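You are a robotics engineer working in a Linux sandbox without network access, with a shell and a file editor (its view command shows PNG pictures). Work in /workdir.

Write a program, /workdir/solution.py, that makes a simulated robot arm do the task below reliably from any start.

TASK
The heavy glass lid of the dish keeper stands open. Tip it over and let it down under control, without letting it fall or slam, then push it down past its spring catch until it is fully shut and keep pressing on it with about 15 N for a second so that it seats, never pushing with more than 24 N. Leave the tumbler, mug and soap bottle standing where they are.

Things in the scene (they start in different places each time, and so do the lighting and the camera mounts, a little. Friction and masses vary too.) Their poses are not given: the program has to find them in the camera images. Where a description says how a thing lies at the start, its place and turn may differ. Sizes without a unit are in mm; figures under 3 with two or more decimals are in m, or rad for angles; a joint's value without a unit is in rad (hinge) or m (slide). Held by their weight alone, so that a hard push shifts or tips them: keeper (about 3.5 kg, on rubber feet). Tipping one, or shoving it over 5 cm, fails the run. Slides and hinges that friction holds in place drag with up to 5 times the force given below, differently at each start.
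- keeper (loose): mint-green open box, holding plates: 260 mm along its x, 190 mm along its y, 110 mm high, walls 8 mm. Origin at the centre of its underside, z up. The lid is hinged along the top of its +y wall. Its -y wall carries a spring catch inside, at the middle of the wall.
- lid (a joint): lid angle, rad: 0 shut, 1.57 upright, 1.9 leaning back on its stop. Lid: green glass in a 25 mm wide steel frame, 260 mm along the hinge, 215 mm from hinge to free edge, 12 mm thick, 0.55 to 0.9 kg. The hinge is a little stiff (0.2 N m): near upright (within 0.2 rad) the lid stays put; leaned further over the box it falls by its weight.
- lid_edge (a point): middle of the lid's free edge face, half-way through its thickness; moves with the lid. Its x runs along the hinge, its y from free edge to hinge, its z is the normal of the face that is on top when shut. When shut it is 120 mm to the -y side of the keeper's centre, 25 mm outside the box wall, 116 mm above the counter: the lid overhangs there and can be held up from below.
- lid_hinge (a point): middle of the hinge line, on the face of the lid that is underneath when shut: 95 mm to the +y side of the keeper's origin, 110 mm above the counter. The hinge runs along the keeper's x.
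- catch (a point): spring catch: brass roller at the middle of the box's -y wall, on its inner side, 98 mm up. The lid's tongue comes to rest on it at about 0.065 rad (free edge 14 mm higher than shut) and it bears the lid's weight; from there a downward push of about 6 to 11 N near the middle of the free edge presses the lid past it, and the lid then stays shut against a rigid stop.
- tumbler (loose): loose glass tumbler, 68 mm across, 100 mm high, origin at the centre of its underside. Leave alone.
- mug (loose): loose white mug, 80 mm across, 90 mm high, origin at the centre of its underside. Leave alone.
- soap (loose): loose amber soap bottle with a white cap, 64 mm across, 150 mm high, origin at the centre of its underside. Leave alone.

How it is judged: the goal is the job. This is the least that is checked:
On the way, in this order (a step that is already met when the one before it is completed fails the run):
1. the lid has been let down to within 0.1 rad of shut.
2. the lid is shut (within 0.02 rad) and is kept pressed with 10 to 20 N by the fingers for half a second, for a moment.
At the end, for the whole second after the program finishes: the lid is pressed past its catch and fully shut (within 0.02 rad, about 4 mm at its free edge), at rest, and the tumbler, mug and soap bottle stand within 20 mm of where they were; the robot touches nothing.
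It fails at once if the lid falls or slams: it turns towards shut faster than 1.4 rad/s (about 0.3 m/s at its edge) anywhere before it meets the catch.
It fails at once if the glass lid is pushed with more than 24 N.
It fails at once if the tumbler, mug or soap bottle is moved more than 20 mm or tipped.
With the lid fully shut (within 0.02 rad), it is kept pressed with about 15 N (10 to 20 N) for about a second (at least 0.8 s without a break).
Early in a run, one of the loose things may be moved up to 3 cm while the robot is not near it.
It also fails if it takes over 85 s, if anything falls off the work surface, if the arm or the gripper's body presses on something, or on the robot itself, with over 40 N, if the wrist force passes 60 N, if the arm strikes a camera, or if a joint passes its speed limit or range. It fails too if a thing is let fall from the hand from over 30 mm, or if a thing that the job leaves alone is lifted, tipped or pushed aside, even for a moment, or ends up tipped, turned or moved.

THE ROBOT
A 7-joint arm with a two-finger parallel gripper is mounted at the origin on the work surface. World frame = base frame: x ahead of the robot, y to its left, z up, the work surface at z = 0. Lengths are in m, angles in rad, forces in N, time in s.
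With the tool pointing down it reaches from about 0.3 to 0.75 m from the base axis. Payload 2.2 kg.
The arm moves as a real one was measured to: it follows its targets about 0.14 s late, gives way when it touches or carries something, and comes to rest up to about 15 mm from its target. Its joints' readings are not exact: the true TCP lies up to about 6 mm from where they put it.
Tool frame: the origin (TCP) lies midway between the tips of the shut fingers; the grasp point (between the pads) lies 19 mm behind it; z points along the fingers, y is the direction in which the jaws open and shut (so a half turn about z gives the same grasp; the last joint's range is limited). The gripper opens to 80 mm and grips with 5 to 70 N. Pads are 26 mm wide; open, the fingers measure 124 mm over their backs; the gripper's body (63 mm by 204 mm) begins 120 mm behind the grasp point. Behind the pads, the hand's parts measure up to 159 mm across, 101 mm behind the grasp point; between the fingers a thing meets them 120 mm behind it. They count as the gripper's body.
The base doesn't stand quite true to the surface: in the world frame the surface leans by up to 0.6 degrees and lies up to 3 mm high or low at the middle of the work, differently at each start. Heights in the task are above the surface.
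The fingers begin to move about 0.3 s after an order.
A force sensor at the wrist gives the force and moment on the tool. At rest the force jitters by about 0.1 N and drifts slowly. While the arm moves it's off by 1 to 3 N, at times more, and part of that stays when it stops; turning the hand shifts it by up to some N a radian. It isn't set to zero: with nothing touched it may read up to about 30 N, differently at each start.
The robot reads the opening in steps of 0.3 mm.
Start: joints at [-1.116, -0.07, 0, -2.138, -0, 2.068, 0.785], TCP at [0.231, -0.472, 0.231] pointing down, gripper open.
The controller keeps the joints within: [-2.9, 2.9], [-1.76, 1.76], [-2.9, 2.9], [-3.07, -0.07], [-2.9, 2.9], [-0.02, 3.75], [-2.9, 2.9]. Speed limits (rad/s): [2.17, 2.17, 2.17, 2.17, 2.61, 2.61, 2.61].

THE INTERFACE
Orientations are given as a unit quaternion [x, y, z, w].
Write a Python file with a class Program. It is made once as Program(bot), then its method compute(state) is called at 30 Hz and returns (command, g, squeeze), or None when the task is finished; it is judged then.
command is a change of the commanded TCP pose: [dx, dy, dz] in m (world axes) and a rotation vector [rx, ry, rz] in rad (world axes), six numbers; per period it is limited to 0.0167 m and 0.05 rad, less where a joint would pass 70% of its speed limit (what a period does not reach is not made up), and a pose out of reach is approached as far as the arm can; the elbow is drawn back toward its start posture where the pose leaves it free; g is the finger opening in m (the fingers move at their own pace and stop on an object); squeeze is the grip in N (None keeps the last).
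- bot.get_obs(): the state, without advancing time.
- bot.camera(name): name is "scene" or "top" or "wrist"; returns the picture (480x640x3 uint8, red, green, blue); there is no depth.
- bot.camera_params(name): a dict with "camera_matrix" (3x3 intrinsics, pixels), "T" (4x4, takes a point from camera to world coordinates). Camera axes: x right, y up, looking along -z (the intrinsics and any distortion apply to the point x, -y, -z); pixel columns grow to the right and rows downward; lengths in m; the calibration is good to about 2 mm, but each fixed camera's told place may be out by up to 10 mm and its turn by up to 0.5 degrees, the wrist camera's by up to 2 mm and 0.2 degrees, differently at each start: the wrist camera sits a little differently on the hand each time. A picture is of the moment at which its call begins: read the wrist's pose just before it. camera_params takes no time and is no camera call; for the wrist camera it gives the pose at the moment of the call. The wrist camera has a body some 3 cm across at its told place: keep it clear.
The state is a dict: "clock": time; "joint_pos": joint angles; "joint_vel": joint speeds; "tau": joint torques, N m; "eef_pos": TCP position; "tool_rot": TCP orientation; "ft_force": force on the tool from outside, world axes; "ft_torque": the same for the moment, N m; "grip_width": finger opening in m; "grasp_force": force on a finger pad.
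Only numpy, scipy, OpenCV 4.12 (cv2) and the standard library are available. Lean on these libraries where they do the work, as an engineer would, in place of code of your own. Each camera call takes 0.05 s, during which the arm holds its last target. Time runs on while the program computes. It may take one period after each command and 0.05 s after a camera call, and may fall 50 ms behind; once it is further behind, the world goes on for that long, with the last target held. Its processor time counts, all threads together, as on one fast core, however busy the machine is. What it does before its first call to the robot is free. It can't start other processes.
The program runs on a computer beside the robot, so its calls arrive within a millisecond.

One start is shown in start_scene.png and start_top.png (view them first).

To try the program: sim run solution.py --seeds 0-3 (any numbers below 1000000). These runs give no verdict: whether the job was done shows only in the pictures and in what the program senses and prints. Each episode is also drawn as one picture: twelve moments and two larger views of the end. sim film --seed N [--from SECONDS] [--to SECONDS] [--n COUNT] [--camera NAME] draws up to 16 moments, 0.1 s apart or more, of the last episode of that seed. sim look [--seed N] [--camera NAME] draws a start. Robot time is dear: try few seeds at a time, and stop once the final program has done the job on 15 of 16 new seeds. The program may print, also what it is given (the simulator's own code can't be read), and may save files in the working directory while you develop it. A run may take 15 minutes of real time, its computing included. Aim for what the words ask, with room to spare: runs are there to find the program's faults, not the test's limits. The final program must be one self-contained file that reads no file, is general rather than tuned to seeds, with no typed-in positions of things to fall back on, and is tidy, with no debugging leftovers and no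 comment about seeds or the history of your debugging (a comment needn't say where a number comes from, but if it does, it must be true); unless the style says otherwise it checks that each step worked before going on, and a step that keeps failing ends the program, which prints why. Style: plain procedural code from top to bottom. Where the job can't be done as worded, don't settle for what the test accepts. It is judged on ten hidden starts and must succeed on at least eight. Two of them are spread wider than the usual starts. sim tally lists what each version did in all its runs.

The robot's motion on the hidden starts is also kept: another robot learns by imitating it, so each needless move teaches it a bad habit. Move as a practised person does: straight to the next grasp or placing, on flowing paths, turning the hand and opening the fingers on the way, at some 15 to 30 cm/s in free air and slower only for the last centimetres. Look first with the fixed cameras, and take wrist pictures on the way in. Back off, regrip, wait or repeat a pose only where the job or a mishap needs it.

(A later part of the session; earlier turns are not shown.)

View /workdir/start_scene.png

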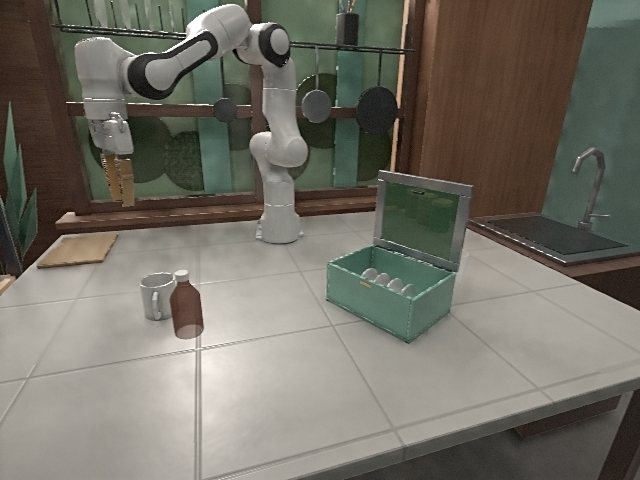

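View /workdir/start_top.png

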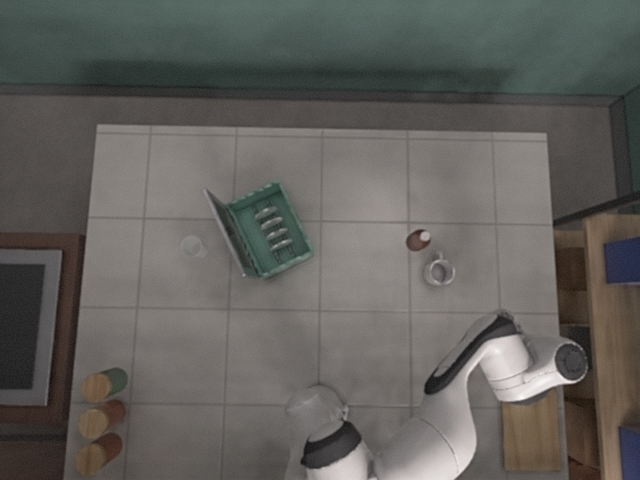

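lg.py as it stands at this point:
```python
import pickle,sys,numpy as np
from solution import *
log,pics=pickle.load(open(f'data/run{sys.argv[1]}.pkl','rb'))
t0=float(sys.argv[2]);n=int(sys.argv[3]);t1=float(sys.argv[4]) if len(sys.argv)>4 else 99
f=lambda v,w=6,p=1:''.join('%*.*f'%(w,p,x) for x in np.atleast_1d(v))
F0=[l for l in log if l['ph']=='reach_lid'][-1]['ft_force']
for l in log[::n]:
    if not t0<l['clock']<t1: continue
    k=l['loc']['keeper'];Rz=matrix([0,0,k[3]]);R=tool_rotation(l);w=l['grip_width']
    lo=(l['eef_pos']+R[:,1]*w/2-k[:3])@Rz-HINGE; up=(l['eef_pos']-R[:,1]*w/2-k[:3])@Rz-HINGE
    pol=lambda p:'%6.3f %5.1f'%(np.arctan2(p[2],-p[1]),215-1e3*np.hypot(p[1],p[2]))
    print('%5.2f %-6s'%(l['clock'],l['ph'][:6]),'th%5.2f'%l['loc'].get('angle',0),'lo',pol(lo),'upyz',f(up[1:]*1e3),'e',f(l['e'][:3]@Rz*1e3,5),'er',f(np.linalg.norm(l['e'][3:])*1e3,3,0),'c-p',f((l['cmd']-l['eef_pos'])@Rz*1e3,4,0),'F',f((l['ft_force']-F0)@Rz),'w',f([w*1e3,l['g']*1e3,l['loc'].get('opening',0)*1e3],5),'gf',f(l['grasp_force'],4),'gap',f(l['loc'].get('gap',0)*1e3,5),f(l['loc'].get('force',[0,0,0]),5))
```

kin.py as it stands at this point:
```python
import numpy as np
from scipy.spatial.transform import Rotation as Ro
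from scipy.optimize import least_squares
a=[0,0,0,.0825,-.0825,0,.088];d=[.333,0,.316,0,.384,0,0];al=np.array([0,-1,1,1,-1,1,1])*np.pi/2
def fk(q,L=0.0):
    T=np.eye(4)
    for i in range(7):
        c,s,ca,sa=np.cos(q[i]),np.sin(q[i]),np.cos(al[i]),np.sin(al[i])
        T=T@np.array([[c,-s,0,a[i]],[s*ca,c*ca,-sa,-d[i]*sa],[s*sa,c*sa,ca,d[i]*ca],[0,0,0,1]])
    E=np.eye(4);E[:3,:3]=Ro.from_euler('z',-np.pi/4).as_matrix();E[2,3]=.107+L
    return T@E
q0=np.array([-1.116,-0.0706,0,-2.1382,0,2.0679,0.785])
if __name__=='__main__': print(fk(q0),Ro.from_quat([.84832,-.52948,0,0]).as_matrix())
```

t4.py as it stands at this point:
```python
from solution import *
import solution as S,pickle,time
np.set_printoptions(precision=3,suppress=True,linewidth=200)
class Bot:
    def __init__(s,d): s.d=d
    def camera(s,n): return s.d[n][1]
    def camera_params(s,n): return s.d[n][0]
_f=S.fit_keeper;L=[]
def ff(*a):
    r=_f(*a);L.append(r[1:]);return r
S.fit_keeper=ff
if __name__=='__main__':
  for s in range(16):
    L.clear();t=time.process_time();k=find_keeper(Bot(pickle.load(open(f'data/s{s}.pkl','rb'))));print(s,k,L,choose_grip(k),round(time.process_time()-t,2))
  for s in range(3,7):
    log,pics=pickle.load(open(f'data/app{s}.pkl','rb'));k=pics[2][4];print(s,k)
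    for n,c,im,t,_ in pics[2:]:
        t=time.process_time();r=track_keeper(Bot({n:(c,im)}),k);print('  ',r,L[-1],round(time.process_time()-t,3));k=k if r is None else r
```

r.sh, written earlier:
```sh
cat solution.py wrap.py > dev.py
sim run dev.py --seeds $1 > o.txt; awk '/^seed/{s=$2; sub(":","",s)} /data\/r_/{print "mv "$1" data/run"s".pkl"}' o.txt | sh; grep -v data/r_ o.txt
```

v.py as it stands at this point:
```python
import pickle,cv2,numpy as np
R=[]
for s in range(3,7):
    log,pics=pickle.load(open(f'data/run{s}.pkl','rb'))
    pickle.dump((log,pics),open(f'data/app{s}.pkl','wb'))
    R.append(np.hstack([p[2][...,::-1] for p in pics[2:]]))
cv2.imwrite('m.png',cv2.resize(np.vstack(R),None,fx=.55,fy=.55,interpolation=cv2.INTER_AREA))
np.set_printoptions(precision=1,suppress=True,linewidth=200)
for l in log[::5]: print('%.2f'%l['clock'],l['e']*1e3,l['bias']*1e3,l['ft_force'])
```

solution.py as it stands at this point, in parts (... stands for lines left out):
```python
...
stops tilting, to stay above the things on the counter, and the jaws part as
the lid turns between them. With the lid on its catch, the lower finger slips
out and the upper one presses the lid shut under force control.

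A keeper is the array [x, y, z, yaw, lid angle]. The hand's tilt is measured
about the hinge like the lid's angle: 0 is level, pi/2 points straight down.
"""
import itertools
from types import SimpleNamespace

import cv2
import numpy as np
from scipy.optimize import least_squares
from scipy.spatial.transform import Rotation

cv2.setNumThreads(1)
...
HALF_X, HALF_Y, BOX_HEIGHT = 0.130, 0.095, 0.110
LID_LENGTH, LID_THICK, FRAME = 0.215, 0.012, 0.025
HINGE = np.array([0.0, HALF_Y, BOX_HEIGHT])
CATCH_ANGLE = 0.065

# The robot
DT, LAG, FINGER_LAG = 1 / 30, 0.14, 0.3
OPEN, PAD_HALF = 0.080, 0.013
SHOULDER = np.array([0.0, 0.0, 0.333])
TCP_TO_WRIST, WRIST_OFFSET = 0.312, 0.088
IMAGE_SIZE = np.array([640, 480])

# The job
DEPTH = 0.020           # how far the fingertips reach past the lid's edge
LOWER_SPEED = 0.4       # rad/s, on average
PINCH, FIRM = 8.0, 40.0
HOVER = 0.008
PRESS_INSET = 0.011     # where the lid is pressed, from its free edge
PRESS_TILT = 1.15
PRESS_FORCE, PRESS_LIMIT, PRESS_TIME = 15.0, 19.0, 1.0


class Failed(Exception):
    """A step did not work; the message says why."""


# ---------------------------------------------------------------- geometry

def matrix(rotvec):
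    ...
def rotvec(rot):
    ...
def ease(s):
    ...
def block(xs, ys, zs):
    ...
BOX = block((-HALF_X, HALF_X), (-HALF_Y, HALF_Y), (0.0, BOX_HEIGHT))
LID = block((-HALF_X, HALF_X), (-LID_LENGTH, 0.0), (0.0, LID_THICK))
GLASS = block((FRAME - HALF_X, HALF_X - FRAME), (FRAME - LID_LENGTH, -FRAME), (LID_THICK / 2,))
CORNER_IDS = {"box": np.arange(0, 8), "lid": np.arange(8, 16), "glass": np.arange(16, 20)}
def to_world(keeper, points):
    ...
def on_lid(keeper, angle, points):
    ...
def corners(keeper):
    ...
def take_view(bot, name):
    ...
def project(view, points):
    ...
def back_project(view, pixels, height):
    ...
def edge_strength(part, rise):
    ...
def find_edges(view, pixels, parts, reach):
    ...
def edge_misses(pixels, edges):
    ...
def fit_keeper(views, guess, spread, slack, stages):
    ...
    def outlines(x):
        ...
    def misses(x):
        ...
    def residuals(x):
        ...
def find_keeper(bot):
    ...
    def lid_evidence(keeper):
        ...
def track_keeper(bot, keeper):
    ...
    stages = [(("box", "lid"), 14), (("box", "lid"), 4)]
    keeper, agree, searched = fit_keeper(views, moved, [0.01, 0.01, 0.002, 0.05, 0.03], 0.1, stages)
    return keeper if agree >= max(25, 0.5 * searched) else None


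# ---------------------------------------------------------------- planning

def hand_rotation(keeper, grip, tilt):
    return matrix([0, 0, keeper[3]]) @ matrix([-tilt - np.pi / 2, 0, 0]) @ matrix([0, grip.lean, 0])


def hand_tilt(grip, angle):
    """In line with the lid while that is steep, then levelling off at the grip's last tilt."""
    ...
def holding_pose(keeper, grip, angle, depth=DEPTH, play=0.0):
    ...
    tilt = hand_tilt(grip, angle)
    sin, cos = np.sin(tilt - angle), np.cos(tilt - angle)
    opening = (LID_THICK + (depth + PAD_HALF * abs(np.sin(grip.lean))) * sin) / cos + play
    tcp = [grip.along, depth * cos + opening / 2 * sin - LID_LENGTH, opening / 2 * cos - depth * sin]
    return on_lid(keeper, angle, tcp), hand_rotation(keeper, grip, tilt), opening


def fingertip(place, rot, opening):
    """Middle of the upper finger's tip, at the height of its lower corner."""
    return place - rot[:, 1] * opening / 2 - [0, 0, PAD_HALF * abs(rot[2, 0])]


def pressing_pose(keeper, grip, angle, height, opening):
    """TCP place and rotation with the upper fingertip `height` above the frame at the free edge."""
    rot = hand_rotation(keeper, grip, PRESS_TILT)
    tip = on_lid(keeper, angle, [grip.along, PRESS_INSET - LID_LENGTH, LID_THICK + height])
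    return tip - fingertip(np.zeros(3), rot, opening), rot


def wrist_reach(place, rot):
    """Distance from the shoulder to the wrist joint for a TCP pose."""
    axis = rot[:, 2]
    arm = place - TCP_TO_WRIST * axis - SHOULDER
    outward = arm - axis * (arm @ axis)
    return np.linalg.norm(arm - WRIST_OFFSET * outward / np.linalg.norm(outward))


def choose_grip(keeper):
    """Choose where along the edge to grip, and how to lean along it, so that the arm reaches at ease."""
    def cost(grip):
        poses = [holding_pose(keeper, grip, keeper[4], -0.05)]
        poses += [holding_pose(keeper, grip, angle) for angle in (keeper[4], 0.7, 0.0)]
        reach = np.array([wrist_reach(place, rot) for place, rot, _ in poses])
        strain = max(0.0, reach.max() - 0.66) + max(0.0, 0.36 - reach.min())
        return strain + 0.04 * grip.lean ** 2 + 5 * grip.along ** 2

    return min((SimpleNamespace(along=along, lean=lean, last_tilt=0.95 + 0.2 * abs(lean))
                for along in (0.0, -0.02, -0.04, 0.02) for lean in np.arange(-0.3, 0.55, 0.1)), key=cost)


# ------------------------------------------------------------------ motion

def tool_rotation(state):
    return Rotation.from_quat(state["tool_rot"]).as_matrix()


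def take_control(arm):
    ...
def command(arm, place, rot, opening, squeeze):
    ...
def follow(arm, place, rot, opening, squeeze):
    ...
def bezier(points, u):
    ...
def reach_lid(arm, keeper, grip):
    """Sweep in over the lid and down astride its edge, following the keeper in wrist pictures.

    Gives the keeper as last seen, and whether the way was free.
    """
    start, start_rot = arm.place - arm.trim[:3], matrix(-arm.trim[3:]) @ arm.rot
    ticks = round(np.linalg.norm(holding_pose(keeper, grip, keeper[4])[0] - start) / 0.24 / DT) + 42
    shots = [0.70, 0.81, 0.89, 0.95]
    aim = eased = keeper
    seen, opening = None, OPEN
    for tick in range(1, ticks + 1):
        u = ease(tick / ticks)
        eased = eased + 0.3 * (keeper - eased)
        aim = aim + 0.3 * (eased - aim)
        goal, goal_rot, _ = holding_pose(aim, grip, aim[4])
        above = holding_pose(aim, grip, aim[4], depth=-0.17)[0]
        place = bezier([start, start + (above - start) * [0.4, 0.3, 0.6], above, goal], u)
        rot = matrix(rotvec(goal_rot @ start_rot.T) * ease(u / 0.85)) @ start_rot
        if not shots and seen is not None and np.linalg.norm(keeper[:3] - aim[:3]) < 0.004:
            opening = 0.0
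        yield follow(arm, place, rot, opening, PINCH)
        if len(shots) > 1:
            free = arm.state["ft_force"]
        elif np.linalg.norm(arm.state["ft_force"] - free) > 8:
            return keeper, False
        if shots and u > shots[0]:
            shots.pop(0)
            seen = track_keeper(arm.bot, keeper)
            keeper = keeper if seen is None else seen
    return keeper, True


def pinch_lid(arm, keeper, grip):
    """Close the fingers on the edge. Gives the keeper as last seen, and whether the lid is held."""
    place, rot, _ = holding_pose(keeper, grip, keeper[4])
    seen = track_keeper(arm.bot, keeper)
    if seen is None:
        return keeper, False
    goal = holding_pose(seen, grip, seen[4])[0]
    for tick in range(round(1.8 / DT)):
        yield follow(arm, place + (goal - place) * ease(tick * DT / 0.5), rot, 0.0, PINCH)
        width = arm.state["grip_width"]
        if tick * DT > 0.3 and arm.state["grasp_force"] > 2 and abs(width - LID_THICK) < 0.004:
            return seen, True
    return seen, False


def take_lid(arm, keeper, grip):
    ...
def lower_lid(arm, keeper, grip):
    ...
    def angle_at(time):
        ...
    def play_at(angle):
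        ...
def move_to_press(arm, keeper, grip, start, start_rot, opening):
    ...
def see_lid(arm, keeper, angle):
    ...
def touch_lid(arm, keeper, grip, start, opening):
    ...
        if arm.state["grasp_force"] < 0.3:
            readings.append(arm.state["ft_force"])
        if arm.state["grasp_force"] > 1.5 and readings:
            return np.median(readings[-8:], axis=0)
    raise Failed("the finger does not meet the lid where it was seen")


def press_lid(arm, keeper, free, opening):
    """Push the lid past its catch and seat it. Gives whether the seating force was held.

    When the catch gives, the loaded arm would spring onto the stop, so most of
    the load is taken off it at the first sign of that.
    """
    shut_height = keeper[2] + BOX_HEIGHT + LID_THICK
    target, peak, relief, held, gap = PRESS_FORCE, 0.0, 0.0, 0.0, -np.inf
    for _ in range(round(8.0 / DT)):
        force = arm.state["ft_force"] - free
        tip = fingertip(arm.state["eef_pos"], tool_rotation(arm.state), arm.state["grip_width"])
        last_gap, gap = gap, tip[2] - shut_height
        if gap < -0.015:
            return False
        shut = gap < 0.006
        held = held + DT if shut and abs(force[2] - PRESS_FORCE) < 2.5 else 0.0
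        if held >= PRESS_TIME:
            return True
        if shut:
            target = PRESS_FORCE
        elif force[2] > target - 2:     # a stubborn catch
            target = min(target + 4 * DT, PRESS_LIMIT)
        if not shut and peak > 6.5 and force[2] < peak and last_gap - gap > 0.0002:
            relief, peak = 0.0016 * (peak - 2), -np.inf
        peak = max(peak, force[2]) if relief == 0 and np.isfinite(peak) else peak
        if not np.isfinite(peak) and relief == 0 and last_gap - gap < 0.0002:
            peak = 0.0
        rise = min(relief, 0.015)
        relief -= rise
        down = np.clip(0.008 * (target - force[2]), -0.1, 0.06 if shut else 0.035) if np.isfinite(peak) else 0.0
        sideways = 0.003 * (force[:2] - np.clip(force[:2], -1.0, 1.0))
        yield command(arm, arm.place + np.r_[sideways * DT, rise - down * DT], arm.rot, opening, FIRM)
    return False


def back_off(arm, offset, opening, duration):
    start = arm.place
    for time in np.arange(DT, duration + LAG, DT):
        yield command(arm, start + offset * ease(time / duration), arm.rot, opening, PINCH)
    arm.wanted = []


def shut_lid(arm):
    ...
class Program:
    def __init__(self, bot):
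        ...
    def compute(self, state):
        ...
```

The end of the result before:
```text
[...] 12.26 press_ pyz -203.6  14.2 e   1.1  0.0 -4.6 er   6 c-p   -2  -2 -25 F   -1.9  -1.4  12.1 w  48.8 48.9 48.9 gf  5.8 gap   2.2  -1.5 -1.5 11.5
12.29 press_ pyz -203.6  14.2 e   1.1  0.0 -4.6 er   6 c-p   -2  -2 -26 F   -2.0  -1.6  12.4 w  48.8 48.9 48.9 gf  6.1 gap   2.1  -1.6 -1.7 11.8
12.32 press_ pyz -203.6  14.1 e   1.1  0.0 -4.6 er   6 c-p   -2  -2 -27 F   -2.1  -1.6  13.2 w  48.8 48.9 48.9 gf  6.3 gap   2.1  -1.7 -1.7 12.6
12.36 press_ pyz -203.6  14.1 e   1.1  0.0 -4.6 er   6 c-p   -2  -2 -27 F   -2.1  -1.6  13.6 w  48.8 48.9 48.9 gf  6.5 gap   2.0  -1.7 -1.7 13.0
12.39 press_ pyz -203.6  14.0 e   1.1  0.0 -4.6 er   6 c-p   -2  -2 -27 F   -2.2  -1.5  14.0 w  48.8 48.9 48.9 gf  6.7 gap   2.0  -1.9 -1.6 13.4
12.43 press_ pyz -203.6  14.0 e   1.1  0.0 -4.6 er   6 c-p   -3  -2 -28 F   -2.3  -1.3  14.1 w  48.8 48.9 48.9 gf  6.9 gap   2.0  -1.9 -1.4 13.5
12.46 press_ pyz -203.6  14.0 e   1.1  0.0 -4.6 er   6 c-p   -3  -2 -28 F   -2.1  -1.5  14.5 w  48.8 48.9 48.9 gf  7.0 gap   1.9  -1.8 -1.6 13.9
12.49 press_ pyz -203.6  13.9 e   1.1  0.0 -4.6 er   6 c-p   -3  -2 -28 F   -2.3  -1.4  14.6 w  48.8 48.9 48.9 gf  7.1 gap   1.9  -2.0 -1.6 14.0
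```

```bash
cd /workdir; python3 - <<'E'
s=open('solution.py').read()
c=s.index('def press_lid');d=s.index('def back_off')
s=s[:c]+'''def press_lid(arm, keeper, free, opening):
    """Push the lid past its catch and seat it. Gives whether the seating force was held.

    The loaded arm is a spring that would fling the lid onto its stop when the
    catch gives, so it is unloaded by as much as the catch's force falls.
    """
    shut_height = keeper[2] + BOX_HEIGHT + LID_THICK
    target, load, held = PRESS_FORCE, 0.0, 0.0
    for _ in range(round(8.0 / DT)):
        force = arm.state["ft_force"] - free
        push = force[2]
        gap = fingertip(arm.state["eef_pos"], tool_rotation(arm.state), arm.state["grip_width"])[2] - shut_height
        if gap < -0.015:
            return False
        shut = gap < 0.006
        held = held + DT if shut and abs(push - PRESS_FORCE) < 2.5 else 0.0
        if held >= PRESS_TIME:
            return True
        if shut:
            target = PRESS_FORCE
        elif push > target - 2:     # a stubborn catch
            target = min(target + 4 * DT, PRESS_LIMIT)
        fastest = 0.03 if push < 6 else 0.05
        sideways = 0.003 * (force[:2] - np.clip(force[:2], -1.0, 1.0))
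        step = np.r_[sideways, np.clip(0.008 * (push - target), -fastest, 0.1)] * DT
        load = max(load, push)
        if not shut and push < load - 0.8:
            step[2], load = ARM_GIVE * (load - push), push
        yield command(arm, arm.place + step, arm.rot, opening, FIRM)
    return False


'''+s[d:]
s=s.replace("OPEN, PAD_HALF =","ARM_GIVE = 0.0012       # m per N\nOPEN, PAD_HALF =")
open('solution.py','w').write(s)
E
cat > sm.py <<'E'
import pickle,sys,numpy as np
from solution import *
for s in sys.argv[1:]:
    log,pics=pickle.load(open(f'data/run{s}.pkl','rb'))
    P=lambda n:[l for l in log if l['ph']==n]
    if not P('press_lid'): print(s,'no press');continue
    r=P('reach_lid');p=np.array([l['eef_pos'] for l in r]);t=np.array([l['clock'] for l in r])
    v=np.linalg.norm(p[4:]-p[:-4],axis=1)/(t[4:]-t[:-4])
    lo=P('lower_lid');k=lo[0]['loc']['keeper'];k2=P('press_lid')[0]['loc']['keeper'];Rz=matrix([0,0,k[3]])
    def tip(l,sg,k): return (l['eef_pos']+sg*tool_rotation(l)[:,1]*l['grip_width']/2-k[:3])@matrix([0,0,k[3]])-HINGE
    U=np.array([tip(l,1,k) for l in lo]);an=np.arctan2(U[:,2],-U[:,1]);w=-np.diff(an)*30
    ins=[215-1e3*np.hypot(*tip(l,1,k2)[1:]) for l in lo[-25:]]
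    F=np.array([l['ft_force']-r[-1]['ft_force'] for l in lo]);gf=np.array([l['grasp_force'] for l in lo])
    pr=P('press_lid');f=np.array([l['loc']['force'] for l in pr]);g=np.array([l['loc']['gap'] for l in pr])*1e3;G=np.array([l['grasp_force'] for l in pr])
    sh=g<6;band=(sh&(f[:,2]>10)&(f[:,2]<20)).sum()/30
    q=np.array([l['joint_pos'] for l in log]);lim=np.minimum(q-[-2.9,-1.76,-2.9,-3.07,-2.9,-.02,-2.9],[2.9,1.76,2.9,-.07,2.9,3.75,2.9]-q).min()
    print(f"{s:>4} T{log[-1]['clock']:.1f} vmax{v.max():.2f} lean{float(np.arcsin(tool_rotation(lo[-1])[:,2]@Rz[:,0])):5.2f} w{w.max():.2f} inset{min(ins):5.1f}-{max(ins):4.1f} Flow{np.linalg.norm(F,axis=1).max():5.1f} gf{gf.max():4.1f}/{gf[-30:].max():.1f} | tipinset{215+1e3*tip(pr[-1],-1,k2)[1]:5.1f} dx{1e3*tip(pr[-1],-1,k2)[0]:4.0f} catch{f[~sh,2].max():5.1f} vland{-np.diff(g).min()*30:4.0f} Fmax{np.linalg.norm(f,axis=1).max():5.1f} 2gfmax{2*G.max():5.1f} Fend{f[-1,2]:5.1f} 2gf{2*G[-1]:5.1f} gap{g[1]:5.1f}>{g[-1]:4.1f} band{band:.2f} Tp{len(pr)/30:.1f} jl{lim:.2f}")
E
sh r.sh 0-3 | grep -v drawn; python3 sm.py 0 1 2 3; python3 lg.py 3 9.4 2 11.5 | cut -c1-13,39-
```

```text
seed 0: ran (15.04 s, 0.12 s of it while the program computed)
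  peaks (forces smoothed over 0.04 s; joint_speed as a share of its limit): {'wrist_N': 16.55, 'joint_speed': 0.31}
  printed:
    trk 2.84 (array([ 0.536, -0.079,  0.002, -0.806,  1.674]), 74, 80) 
    trk 3.23 (array([ 0.536, -0.08 ,  0.002, -0.804,  1.673]), 71, 79) 
    trk 3.58 (array([ 0.538, -0.097,  0.001, -0.803,  1.676]), 52, 77) 
    trk 3.89 (array([ 0.539, -0.097,  0.002, -0.804,  1.675]), 51, 71) 
    trk 4.47 (array([ 0.539, -0.097,  0.002, -0.803,  1.675]), 49, 67) 
    trk 9.96 (array([ 0.542, -0.095,  0.003, -0.798,  0.068]), 58, 61) 
    trk 13.74 (array([ 0.542, -0.094,  0.003, -0.799,  0.002]), 54, 59) 
    The lid is shut and seated.
seed 1: ran (15.21 s, 0.12 s of it while the program computed)
  peaks (forces smoothed over 0.04 s; joint_speed as a share of its limit): {'wrist_N': 15.69, 'joint_speed': 0.25}
  printed:
    trk 3.24 (array([ 0.516,  0.164, -0.003,  0.218,  1.523]), 54, 55) 
    trk 3.69 (array([ 0.516,  0.163, -0.002,  0.218,  1.519]), 73, 80) 
    trk 4.08 (array([ 0.517,  0.163, -0.001,  0.22 ,  1.516]), 76, 82) 
    trk 4.46 (array([ 0.517,  0.163, -0.001,  0.221,  1.514]), 73, 81) 
    trk 5.11 (array([ 0.517,  0.163, -0.001,  0.221,  1.514]), 71, 72) 
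    trk 10.12 (array([0.517, 0.164, 0.   , 0.221, 0.067]), 51, 63) 
    trk 13.91 (array([ 0.517,  0.165, -0.   ,  0.231,  0.005]), 44, 56) 
    The lid is shut and seated.
seed 2: ran (15.07 s, 0.12 s of it while the program computed)
  peaks (forces smoothed over 0.04 s; joint_speed as a share of its limit): {'wrist_N': 16.47, 'joint_speed': 0.26}
  printed:
    trk 2.88 (array([ 0.463,  0.008, -0.001, -0.31 ,  1.603]), 67, 72) 
    trk 3.26 (array([ 0.463,  0.007, -0.001, -0.309,  1.602]), 61, 83) 
    trk 3.61 (array([ 0.464,  0.007, -0.001, -0.314,  1.602]), 56, 80) 
    trk 3.92 (array([ 0.464,  0.007, -0.   , -0.317,  1.601]), 61, 80) 
    trk 4.51 (array([ 0.463,  0.006, -0.002, -0.311,  1.606]), 50, 71) 
    trk 9.79 (array([ 0.466,  0.008, -0.001, -0.31 ,  0.063]), 59, 67) 
    trk 13.78 (array([ 0.466,  0.009, -0.001, -0.311, -0.002]), 57, 60) 
    The lid is shut and seated.
seed 3: ran (14.07 s, 0.12 s of it while the program computed)
  peaks (forces smoothed over 0.04 s; joint_speed as a share of its limit): {'wrist_N': 15.74, 'joint_speed': 0.19}
  printed:
    trk 2.51 (array([ 0.478, -0.101, -0.003,  0.171,  1.446]), 68, 75) 
    trk 2.86 (array([ 0.478, -0.1  , -0.003,  0.173,  1.444]), 69, 81) 
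    trk 3.17 (array([ 0.477, -0.101, -0.002,  0.173,  1.443]), 67, 79) 
    trk 3.46 (array([ 0.478, -0.101, -0.002,  0.17 ,  1.441]), 51, 77) 
    trk 3.98 (array([ 0.478, -0.101, -0.004,  0.174,  1.446]), 55, 76) 
    trk 8.89 (array([ 0.479, -0.101, -0.003,  0.173,  0.066]), 63, 66) 
    trk 12.78 (array([ 0.479, -0.101, -0.003,  0.174, -0.004]), 54, 58) 
    The lid is shut and seated.
4 run
   0 T13.7 vmax0.34 lean 0.00 w0.69 inset  8.2- 9.6 Flow  4.0 gf 8.2/0.9 | tipinset  9.4 dx  18 catch 11.1 vland  77 Fmax 16.4 2gfmax 16.1 Fend 15.9 2gf 16.1 gap 11.7>-1.7 band1.13 Tp2.3 jl0.60
   1 T13.8 vmax0.33 lean 0.00 w0.70 inset 10.1-13.1 Flow 10.8 gf 8.0/1.0 | tipinset 12.8 dx  -1 catch 11.1 vland  75 Fmax 15.8 2gfmax 15.5 Fend 15.3 2gf 15.5 gap 11.6>-1.2 band1.13 Tp2.2 jl0.81
   2 T13.7 vmax0.32 lean-0.00 w0.69 inset  9.7-12.3 Flow  7.9 gf 8.5/0.4 | tipinset 11.0 dx  -4 catch 11.4 vland  55 Fmax 16.4 2gfmax 16.1 Fend 16.1 2gf 16.1 gap 12.6>-0.5 band1.10 Tp2.5 jl0.55
   3 T12.7 vmax0.29 lean 0.00 w0.70 inset 10.0-13.9 Flow  7.0 gf 8.4/0.8 | tipinset 12.4 dx  -1 catch 13.4 vland  76 Fmax 15.4 2gfmax 15.6 Fend 15.0 2gf 15.6 gap 11.9>-1.3 band1.17 Tp2.4 jl0.91
 9.46 press_ pyz -201.9  24.0 e   1.0 -0.9 -4.0 er   6 c-p   -1  -2 -12 F   -0.7  -2.1   8.8 w  48.8 48.9 48.9 gf  5.0 gap  11.9  -0.1 -2.0  8.6
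 9.53 press_ pyz -202.0  24.1 e   1.0 -0.9 -4.0 er   6 c-p   -1  -2 -15 F   -1.1  -1.4   8.4 w  48.8 48.9 48.9 gf  4.1 gap  12.0  -0.6 -1.3  8.2
 9.59 press_ pyz -202.0  24.1 e   1.0 -0.9 -4.0 er   6 c-p   -2  -2 -18 F   -1.4  -1.2   8.5 w  48.8 48.9 48.9 gf  4.1 gap  12.0  -0.9 -1.1  8.3
 9.66 press_ pyz -202.0  24.0 e   1.0 -0.9 -4.0 er   6 c-p   -2  -2 -21 F   -1.3  -1.0   9.0 w  48.8 48.9 48.9 gf  4.4 gap  12.0  -0.9 -1.0  8.8
 9.72 press_ pyz -202.0  23.7 e   1.0 -0.9 -4.0 er   6 c-p   -2  -2 -24 F   -1.6  -1.2  11.0 w  48.8 48.9 48.9 gf  5.4 gap  11.7  -1.1 -1.2 10.8
 9.79 press_ pyz -202.0  23.5 e   1.0 -0.9 -4.0 er   6 c-p   -2  -2 -25 F   -1.9  -1.1  12.5 w  48.8 48.9 48.9 gf  6.2 gap  11.4  -1.4 -1.2 12.3
 9.86 press_ pyz -202.0  23.4 e   1.0 -0.9 -4.0 er   6 c-p   -2  -2 -26 F   -2.1  -1.1  13.0 w  48.8 48.9 48.9 gf  6.5 gap  11.3  -1.6 -1.3 12.8
 9.93 press_ pyz -202.1  23.3 e   1.0 -0.9 -4.0 er   6 c-p   -2  -2 -27 F   -2.0  -1.2  13.5 w  48.8 48.9 48.9 gf  6.7 gap  11.3  -1.5 -1.3 13.3
 9.99 press_ pyz -202.1  23.2 e   1.0 -0.9 -4.0 er   6 c-p   -2  -2 -28 F   -2.2  -1.0  13.2 w  48.8 48.9 48.9 gf  6.6 gap  11.1  -1.7 -1.1 13.0
10.06 press_ pyz -202.2  22.6 e   1.0 -0.9 -4.0 er   6 c-p   -2  -2 -26 F   -2.3  -0.6  11.9 w  48.8 48.9 48.9 gf  5.7 gap  10.6  -1.9 -0.7 11.7
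10.12 press_ pyz -202.4  20.7 e   1.0 -0.9 -4.0 er   6 c-p   -2  -2 -18 F   -1.5  -0.5   6.7 w  48.8 48.9 48.9 gf  3.0 gap   8.6  -1.1 -0.5  6.5
10.19 press_ pyz -202.8  16.4 e   1.0 -0.9 -4.0 er   6 c-p   -2  -2 -10 F   -0.2  -0.4   0.1 w  48.8 48.9 48.9 gf  0.0 gap   4.3   0.1 -0.2 -0.1
10.26 press_ pyz -202.3  11.7 e   1.0 -0.9 -4.0 er   6 c-p   -2  -2  -8 F   -0.8  -3.0   7.2 w  48.8 48.9 48.9 gf  4.8 gap  -0.3   0.0 -2.8  7.1
10.32 press_ pyz -202.7  11.5 e   1.0 -0.9 -4.0 er   6 c-p   -3  -2 -10 F   -2.8  -0.1   8.7 w  48.8 48.9 48.9 gf  4.1 gap  -0.5  -2.4 -0.4  8.5
10.39 press_ pyz -202.7  11.8 e   1.0 -0.9 -4.0 er   6 c-p   -3  -2 -13 F   -2.0  -0.1   6.1 w  48.8 48.9 48.9 gf  3.3 gap  -0.2  -1.6 -0.1  5.9
10.46 press_ pyz -202.6  11.8 e   1.0 -0.9 -4.0 er   6 c-p   -3  -2 -16 F   -2.1  -0.5   6.4 w  48.8 48.9 48.9 gf  3.3 gap  -0.2  -1.7 -0.6  6.2
10.53 press_ pyz -202.5  11.7 e   1.0 -0.9 -4.0 er   6 c-p   -3  -2 -19 F   -1.7  -0.6   7.3 w  48.8 48.9 48.9 gf  3.8 gap  -0.3  -1.3 -0.7  7.2
10.59 press_ pyz -202.6  11.4 e   1.0 -0.9 -4.0 er   6 c-p   -3  -2 -22 F   -1.6  -0.6   9.4 w  48.8 48.9 48.9 gf  4.9 gap  -0.6  -1.2 -0.6  9.3
10.66 press_ pyz -202.6  11.3 e   1.0 -0.9 -4.0 er   6 c-p   -3  -2 -24 F   -1.7  -0.8  11.1 w  48.8 48.9 48.9 gf  5.7 gap  -0.8  -1.2 -0.9 10.9
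10.72 press_ pyz -202.6  11.1 e   1.0 -0.9 -4.0 er   6 c-p   -3  -2 -26 F   -1.7  -0.8  12.0 w  48.8 48.9 48.9 gf  6.3 gap  -0.9  -1.2 -0.9 11.8
10.79 press_ pyz -202.6  11.0 e   1.0 -0.9 -4.0 er   6 c-p   -3  -2 -27 F   -2.0  -0.7  13.1 w  48.8 48.9 48.9 gf  6.7 gap  -1.0  -1.6 -0.7 12.9
10.86 press_ pyz -202.6  11.0 e   1.0 -0.9 -4.0 er   6 c-p   -3  -2 -28 F   -1.9  -0.8  13.8 w  48.8 48.9 48.9 gf  7.1 gap  -1.1  -1.4 -0.9 13.6
10.93 press_ pyz -202.6  10.9 e   1.0 -0.9 -4.0 er   6 c-p   -3  -2 -28 F   -2.1  -0.7  14.4 w  48.8 48.9 48.9 gf  7.3 gap  -1.1  -1.7 -0.8 14.2
10.99 press_ pyz -202.6  10.9 e   1.0 -0.9 -4.0 er   6 c-p   -3  -2 -29 F   -2.0  -0.8  14.5 w  48.8 48.9 48.9 gf  7.4 gap  -1.1  -1.5 -0.9 14.3
11.06 press_ pyz -202.6  10.9 e   1.0 -0.9 -4.0 er   6 c-p   -3  -2 -29 F   -2.2  -0.8  14.9 w  48.8 48.9 48.9 gf  7.5 gap  -1.2  -1.7 -0.9 14.7
11.12 press_ pyz -202.6  10.8 e   1.0 -0.9 -4.0 er   6 c-p   -4  -2 -29 F   -1.9  -0.7  14.9 w  48.8 48.9 48.9 gf  7.6 gap  -1.2  -1.5 -0.8 14.7
11.19 press_ pyz -202.6  10.8 e   1.0 -0.9 -4.0 er   6 c-p   -4  -2 -29 F   -1.9  -0.7  15.1 w  48.8 48.9 48.9 gf  7.6 gap  -1.2  -1.5 -0.7 14.9
11.26 press_ pyz -202.6  10.8 e   1.0 -0.9 -4.0 er   6 c-p   -4  -2 -29 F   -2.0  -0.9  15.1 w  48.8 48.9 48.9 gf  7.7 gap  -1.2  -1.6 -1.0 15.0
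11.32 press_ pyz -202.6  10.8 e   1.0 -0.9 -4.0 er   6 c-p   -4  -2 -29 F   -2.1  -1.0  14.9 w  48.8 48.9 48.9 gf  7.7 gap  -1.2  -1.6 -1.1 14.7
11.39 press_ pyz -202.6  10.8 e   1.0 -0.9 -4.0 er   6 c-p   -4  -2 -29 F   -2.1  -1.0  15.2 w  48.8 48.9 48.9 gf  7.7 gap  -1.2  -1.7 -1.1 15.0
11.46 press_ pyz -202.6  10.8 e   1.0 -0.9 -4.0 er   6 c-p   -4  -2 -29 F   -2.0  -1.0  15.1 w  48.8 48.9 48.9 gf  7.7 gap  -1.2  -1.6 -1.1 14.9
```

```bash
cd /workdir; sed -i 's/^DEPTH = 0.020 /DEPTH = 0.021 /' solution.py; cat > wide.py <<'E'
from solution import *
from kin import fk,q0,Ro
np.set_printoptions(precision=2,suppress=True,linewidth=200)
L=.2053;lo=np.array([-2.9,-1.76,-2.9,-3.07,-2.9,-.02,-2.9]);hi=np.array([2.9,1.76,2.9,-.07,2.9,3.75,2.9])
def err(q,p,R):
    T=fk(q,L);return np.r_[p-T[:3,3],rotvec(R@T[:3,:3].T)*.3]
def ik(q,p,R):
    for i in range(6):
        e=err(q,p,R);J=np.array([(e-err(q+d*1e-5,p,R))/1e-5 for d in np.eye(7)]).T
        Ji=J.T@np.linalg.inv(J@J.T+2e-4*np.eye(6));q=np.clip(q+np.clip(Ji@e+(np.eye(7)-np.linalg.pinv(J)@J)@(q0-q)*.05,-.2,.2),lo,hi)
    return q,np.linalg.norm(err(q,p,R))
rng=np.random.default_rng(0);bad=0;Z=[];C=[]
body=block((-.0315,.0315),(-.102,.102),(-.139,))
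for n in range(150):
    k=np.array([rng.uniform(.41,.73),rng.uniform(-.13,.25),0,rng.uniform(-.85,.85),rng.uniform(1.4,1.8)])
    g=choose_grip(k);T=fk(q0,L);s,R0=T[:3,3],T[:3,:3]
    G,RG,_=holding_pose(k,g,k[4]);ab=holding_pose(k,g,k[4],-.17)[0]
    P=[(bezier([s,s+(ab-s)*[.4,.3,.6],ab,G],u),matrix(rotvec(RG@R0.T)*ease(u/.85))@R0) for u in np.linspace(0,1,25)]
    cl=1
    for u in np.linspace(0,1,100):
        p=bezier([s,s+(ab-s)*[.4,.3,.6],ab,G],u);R=matrix(rotvec(RG@R0.T)*ease(u/.85))@R0
        t=p+block((-.013,.013),(-.04,.04),(0,-.03))@R.T
        l=((t-k[:3])@matrix([0,0,k[3]])-HINGE)@matrix([-k[4],0,0])
        cl=min(cl,np.linalg.norm(l-np.clip(l,[-.13,-.215,0],[.13,0,.012]),axis=1).min())
    C.append(cl)
    P+=[holding_pose(k,g,a,play=.004)[:2] for a in np.linspace(k[4],.06,10)]+[pressing_pose(k,g,0,0,.05),pressing_pose(k,g,0,.07,.05)]
    z=min((p+body@R.T)[:,2].min() for p,R in P);Z.append(z)
    q=q0;E=[];Q=[]
    for p,R in P: q,e=ik(q,p,R);E.append(e);Q.append(q)
    Q=np.array(Q);m=np.minimum(Q-lo,hi-Q).min()
    if max(E[15:])>.003 or m<.1: bad+=1;print(k,g.along,round(g.lean,1),'err',round(max(E[15:])*1e3),np.argmax(E[15:])+15,'lim %.2f'%m,'edge r %.2f'%np.hypot(*G[:2]))
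    Z[-1]=(z,g.lean)
print(bad,'clear',min(C));Z=np.array(Z)
for l in np.unique(Z[:,1].round(1)): print(l,(Z[:,1].round(1)==l).sum(),Z[Z[:,1].round(1)==l,0].min().round(3))
E
python3 wide.py
```

```text
[ 0.54  0.22  0.   -0.78  1.73] 0.0 -0.3 err 605 29 lim 0.00 edge r 0.70
[ 0.7   0.09  0.   -0.78  1.68] -0.02 0.5 err 155 34 lim 0.00 edge r 0.79
2 clear 0.025272802174286124
-0.3 7 0.171
-0.2 2 0.173
-0.1 6 0.174
0.0 51 0.174
0.1 21 0.174
0.2 25 0.173
0.3 10 0.171
0.4 12 0.167
0.5 16 0.163
```

```bash
cd /workdir; sed -e "s/^    Z\[-1\]=/    if max(E[15:])>.003: print(np.c_[Q,np.array(E)*1e3,[wrist_reach(*x) for x in P]][14:])\n    Z[-1]=/" wide.py > w2.py; python3 w2.py | head -52
```

```text
[ 0.54  0.22  0.   -0.78  1.73] 0.0 -0.3 err 605 29 lim 0.00 edge r 0.70
[[ -0.37   0.29   0.61  -1.27  -0.02   1.29   1.89   0.01   0.66]
 [ -0.22   0.42   0.55  -1.08  -0.05   1.22   1.95   0.02   0.69]
 [ -0.06   0.57   0.48  -0.83  -0.07   1.12   1.98   0.02   0.71]
 [  0.12   0.79   0.37  -0.43  -0.07   0.96   2.     5.41   0.73]
 [  0.24   0.9    0.31  -0.43  -0.06   0.88   2.03  98.12   0.74]
 [  0.31   0.9    0.29  -0.43  -0.06   0.88   2.06 114.29   0.76]
 [  0.34   0.9    0.29  -0.43  -0.07   0.88   2.09 122.05   0.76]
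 [  0.35   0.9    0.29  -0.43  -0.08   0.88   2.11 124.89   0.77]
 [  0.36   0.9    0.29  -0.43  -0.08   0.88   2.11 129.05   0.77]
 [  0.38   0.9    0.27  -0.43  -0.05   0.88   2.1  135.84   0.76]
 [  0.36   0.97   0.25  -0.43  -0.02   0.94   2.08 119.17   0.75]
 [  0.36   0.97   0.25  -0.43  -0.02   0.94   2.08 121.29   0.75]
 [  0.34   1.33   0.25  -0.07   0.06   0.84   2.01 201.58   0.67]
 [  0.39   1.6    0.28  -0.07   0.15   0.57   2.02 448.2    0.6 ]
 [  0.36   1.74   0.34  -0.07   0.21   0.3    2.03 572.46   0.54]
 [  0.34   1.76   0.42  -0.07   0.36   0.19   2.09 604.95   0.48]
 [  0.25   1.76   0.44  -0.07   0.4    0.19   2.02 588.44   0.44]
 [  0.27   1.76   0.44  -0.07   0.4    0.19   2.02 594.94   0.4 ]
 [  0.27   1.76   0.44  -0.07   0.4    0.19   2.02 598.53   0.37]
 [  0.27   1.76   0.44  -0.07   0.4    0.19   2.01 598.93   0.36]
 [  0.21   1.76   0.42  -0.07   0.4    0.19   1.95 587.62   0.35]
 [  0.14   1.76   0.38  -0.07   0.4    0.12   1.95 559.79   0.34]
 [  0.18   1.76   0.41  -0.07   0.4    0.12   1.95 564.68   0.36]]
[ 0.7   0.09  0.   -0.78  1.68] -0.02 0.5 err 155 34 lim 0.00 edge r 0.79
[[ -0.49   0.13   0.73  -1.57  -0.47   1.77   1.92   0.01   0.61]
 [ -0.33   0.23   0.67  -1.45  -0.56   1.72   1.98   0.02   0.63]
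 [ -0.17   0.32   0.58  -1.33  -0.62   1.68   2.01   0.03   0.65]
 [ -0.03   0.41   0.49  -1.21  -0.66   1.64   2.02   0.03   0.67]
 [  0.1    0.5    0.4   -1.08  -0.68   1.61   2.01   0.02   0.68]
 [  0.21   0.59   0.31  -0.95  -0.67   1.58   2.     0.02   0.7 ]
 [  0.3    0.69   0.22  -0.81  -0.65   1.56   1.97   0.02   0.71]
 [  0.37   0.78   0.13  -0.67  -0.6    1.53   1.95   0.02   0.71]
 [  0.41   0.86   0.06  -0.59  -0.55   1.53   1.94   0.03   0.72]
 [  0.43   0.84   0.02  -0.66  -0.52   1.58   1.96   0.01   0.72]
 [  0.43   0.79   0.01  -0.81  -0.52   1.67   2.     0.     0.71]
 [  0.43   0.81   0.    -0.78  -0.51   1.66   2.     0.     0.71]
 [  0.25   0.42   0.15  -1.43  -0.56   2.05   2.17   0.01   0.63]
 [  0.09   0.22   0.23  -1.77  -0.56   2.33   2.25   0.01   0.57]
 [ -0.06   0.09   0.31  -2.01  -0.55   2.55   2.28   0.01   0.51]
 [ -0.2    0.     0.37  -2.2   -0.55   2.75   2.29   0.     0.46]
 [ -0.32  -0.04   0.43  -2.34  -0.57   2.92   2.32   0.     0.42]
 [ -0.45  -0.03   0.49  -2.43  -0.74   3.06   2.46   0.     0.39]
 [ -0.51   0.03   0.47  -2.41  -1.25   3.13   2.89   0.02   0.37]
 [ -0.56   0.12   0.49  -2.33  -1.7    3.12   2.9  123.37   0.36]
 [ -1.03   0.32   1.01  -2.32  -1.93   2.93   2.9  154.87   0.36]
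 [ -1.23   0.23   1.13  -2.43  -1.75   2.95   2.9   88.67   0.34]
 [ -0.85  -0.16   0.79  -2.62  -0.8    3.2    2.35  36.13   0.34]]
2 clear 0.025272802174286124
-0.3 7 0.171
-0.2 2 0.173
-0.1 6 0.174
```

```bash
cd /workdir; python3 - <<'E'
s=open('solution.py').read()
a=s.index('def hand_rotation');b=s.index('def fingertip');c=s.index('def choose_grip');d=s.index('# ------------------------------------------------------------------ motion')
s=s[:a]+'''def hand_rotation(keeper, tilt, lean):
    return matrix([0, 0, keeper[3]]) @ matrix([-tilt - np.pi / 2, 0, 0]) @ matrix([0, lean, 0])


def holding_pose(keeper, grip, angle, play=0.0):
    """TCP place, rotation and opening that hold the lid at `angle`.

    The hand is about in line with the lid while that is steep, and levels off at
    its last tilt. The lid's edge lies on one finger and the other's tip on its face.
    """
    last_tilt = LAST_TILT + 0.2 * abs(grip.last_lean)
    skew = last_tilt * max(0.0, 1 - angle / 1.5) ** 1.55 - grip.slant * ease((angle - 0.9) / 0.9)
    lean = grip.last_lean + (grip.first_lean - grip.last_lean) * ease(angle / 1.4)
    sin, cos = abs(np.sin(skew)), np.cos(skew)
    opening = (LID_THICK + (DEPTH + PAD_HALF * abs(np.sin(lean))) * sin) / cos + play
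    height = opening / 2 * cos - DEPTH * sin
    tcp = [grip.along, DEPTH * cos + opening / 2 * sin - LID_LENGTH, height if skew >= 0 else LID_THICK - height]
    return on_lid(keeper, angle, tcp), hand_rotation(keeper, angle + skew, lean), opening


'''+s[b:c]+'''def choose_grip(keeper):
    """Choose the plainest grip that keeps the whole job within easy reach."""
    def strains(values):
        grip = Grip(*values)
        poses = [holding_pose(keeper, grip, angle)[:2] for angle in (keeper[4], 1.2, 0.7, 0.0)]
        place, rot = poses[0]
        poses.append((place - 0.06 * rot[:, 2], rot))
        reach = np.array([wrist_reach(*pose) for pose in poses])
        return np.r_[reach - np.clip(reach, 0.36, 0.67), values * [2.0, 0.15, 0.2, 0.3]]

    bounds = ([-0.035, -0.4, -0.4, -0.01], [0.035, 0.5, 0.5, 0.35])
    return Grip(*least_squares(strains, np.zeros(4), bounds=bounds, x_scale=[0.1, 1, 1, 1], max_nfev=15).x)


'''+s[d:]
s=s.replace("hand_rotation(keeper, grip, PRESS_TILT)","hand_rotation(keeper, PRESS_TILT, grip.last_lean)")
s=s.replace("above = holding_pose(aim, grip, aim[4], depth=-0.17)[0]","above = goal - 0.19 * goal_rot[:, 2]")
s=s.replace("import itertools\n","import itertools\nfrom collections import namedtuple\n")
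s=s.replace('''class Failed(''','''# How the edge is held: how far along it from its middle, how much the hand leans along it
# at the start and at the end, and how far the hand's tilt falls short of a lid that leans back.
Grip = namedtuple("Grip", "along first_lean last_lean slant")


class Failed(''')
s=s.replace("PRESS_TILT = 1.15","LAST_TILT, PRESS_TILT = 0.95, 1.15")
s=s.replace("    goal = holding_pose(seen, grip, seen[4])[0]\n","    goal, _, opening = holding_pose(seen, grip, seen[4])\n")
s=s.replace('''        width = arm.state["grip_width"]
        if tick * DT > 0.3 and arm.state["grasp_force"] > 2 and abs(width - LID_THICK) < 0.004:''','''        width = arm.state["grip_width"]
        if tick * DT > 0.3 and arm.state["grasp_force"] > 2 and LID_THICK - 0.003 < width < opening + 0.003:''')
open('solution.py','w').write(s)
w=open('wide.py').read().replace("ab=holding_pose(k,g,k[4],-.17)[0]","ab=G-.19*RG[:,2]").replace("g.along,round(g.lean,1)","np.array(g)").replace("g.lean","g.last_lean").replace("range(150)","range(300)")
open('wide.py','w').write(w)
E
python3 wide.py; python3 t4.py | head -16 | sed 's/\[(.*)\]//; s/np.float64//g'
```

```text
[ 0.71 -0.1   0.    0.58  1.43] [-0.01  0.24  0.45  0.  ] err 115 36 lim 0.31 edge r 0.66
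[ 0.71 -0.08  0.    0.62  1.42] [-0.01  0.25  0.46  0.  ] err 28 36 lim 0.38 edge r 0.66
[0.68 0.03 0.   0.82 1.79] [-0.01  0.19  0.38  0.  ] err 69 36 lim 0.32 edge r 0.58
[0.72 0.09 0.   0.82 1.73] [-0.01  0.26  0.47  0.  ] err 117 36 lim 0.29 edge r 0.64
[ 0.63 -0.06  0.    0.8   1.67] [-0.01  0.14  0.32  0.  ] err 12 36 lim 0.42 edge r 0.54
[ 0.67 -0.06  0.    0.6   1.76] [-0.01  0.16  0.33  0.  ] err 3 36 lim 0.40 edge r 0.59
[ 0.72 -0.1   0.    0.48  1.59] [-0.01  0.23  0.41  0.  ] err 56 36 lim 0.31 edge r 0.66
[0.65 0.04 0.   0.82 1.57] [-0.01  0.14  0.31  0.  ] err 3 36 lim 0.48 edge r 0.58
[0.71 0.08 0.   0.72 1.53] [-0.01  0.21  0.38  0.  ] err 6 36 lim 0.45 edge r 0.66
[ 0.67 -0.08  0.    0.62  1.61] [-0.01  0.17  0.35  0.  ] err 8 36 lim 0.44 edge r 0.60
[0.73 0.14 0.   0.69 1.41] [-0.01  0.22  0.37  0.  ] err 3 36 lim 0.40 edge r 0.70
[ 0.68 -0.13  0.    0.66  1.53] [-0.01  0.24  0.46  0.  ] err 83 35 lim 0.40 edge r 0.62
12 clear 0.020632032605227186
-0.4 1 0.168
-0.3 8 0.17
-0.2 9 0.172
-0.1 10 0.174
0.0 224 0.174
0.1 12 0.174
0.2 15 0.172
0.3 12 0.17
0.4 6 0.165
0.5 3 0.165
0 [ 0.533 -0.075  0.004 -0.79   1.677]  Grip(along=(0.0009711223689525548), first_lean=(1.925929944387236e-34), last_lean=(-0.031617762710729407), slant=(0.0)) 0.22
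1 [ 0.491  0.18  -0.003  0.22   1.503]  Grip(along=(0.0), first_lean=(0.0), last_lean=(0.0), slant=(0.0)) 0.13
2 [ 0.454  0.001  0.001 -0.308  1.601]  Grip(along=(0.0), first_lean=(0.0), last_lean=(0.0), slant=(0.0)) 0.12
3 [ 0.458 -0.095 -0.002  0.172  1.44 ]  Grip(along=(0.0), first_lean=(0.0), last_lean=(0.0), slant=(0.0)) 0.11
4 [0.617 0.11  0.003 0.17  1.611]  Grip(along=(0.0), first_lean=(0.0), last_lean=(0.0), slant=(0.0)) 0.12
5 [ 0.471  0.109  0.    -0.253  1.431]  Grip(along=(0.0009668678413907543), first_lean=(0.0), last_lean=(-0.03113855338376016), slant=(0.0)) 0.12
6 [ 0.531  0.072  0.001 -0.313  1.737]  Grip(along=(0.0), first_lean=(0.0), last_lean=(0.0), slant=(0.0)) 0.12
7 [ 0.487  0.028  0.002 -0.208  1.506]  Grip(along=(0.0), first_lean=(0.0), last_lean=(0.0), slant=(0.0)) 0.12
8 [ 0.57   0.216 -0.004  0.026  1.687]  Grip(along=(-0.00046698287448785275), first_lean=(0.03632943449762441), last_lean=(0.0), slant=(0.004908162879843815)) 0.12
9 [ 0.642 -0.015  0.     0.295  1.643]  Grip(along=(-0.0010414531075377822), first_lean=(-3.259472628007996e-09), last_lean=(0.04298005428155282), slant=(0.0)) 0.12
10 [ 0.693 -0.035 -0.001 -0.035  1.574]  Grip(along=(-0.0009106906456750198), first_lean=(0.06964855857809801), last_lean=(0.0), slant=(0.0019869829767900724)) 0.12
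11 [ 0.513  0.175 -0.002 -0.322  1.459]  Grip(along=(0.0007396001715195925), first_lean=(3.053591144177481e-21), last_lean=(-0.02389117253533223), slant=(0.0)) 0.12
12 [ 0.454  0.158 -0.003  0.271  1.488]  Grip(along=(0.0), first_lean=(0.0), last_lean=(0.0), slant=(0.0)) 0.11
13 [ 0.587  0.045  0.001 -0.036  1.431]  Grip(along=(0.0), first_lean=(0.0), last_lean=(0.0), slant=(0.0)) 0.11
14 [0.531 0.041 0.    0.527 1.639]  Grip(along=(0.0), first_lean=(0.0), last_lean=(0.0), slant=(0.0)) 0.11
15 [ 0.672  0.058 -0.003 -0.037  1.595]  Grip(along=(-0.0008682864489092888), first_lean=(0.06659963900656275), last_lean=(1.5451256909113975e-21), slant=(0.004139815899280217)) 0.12
```

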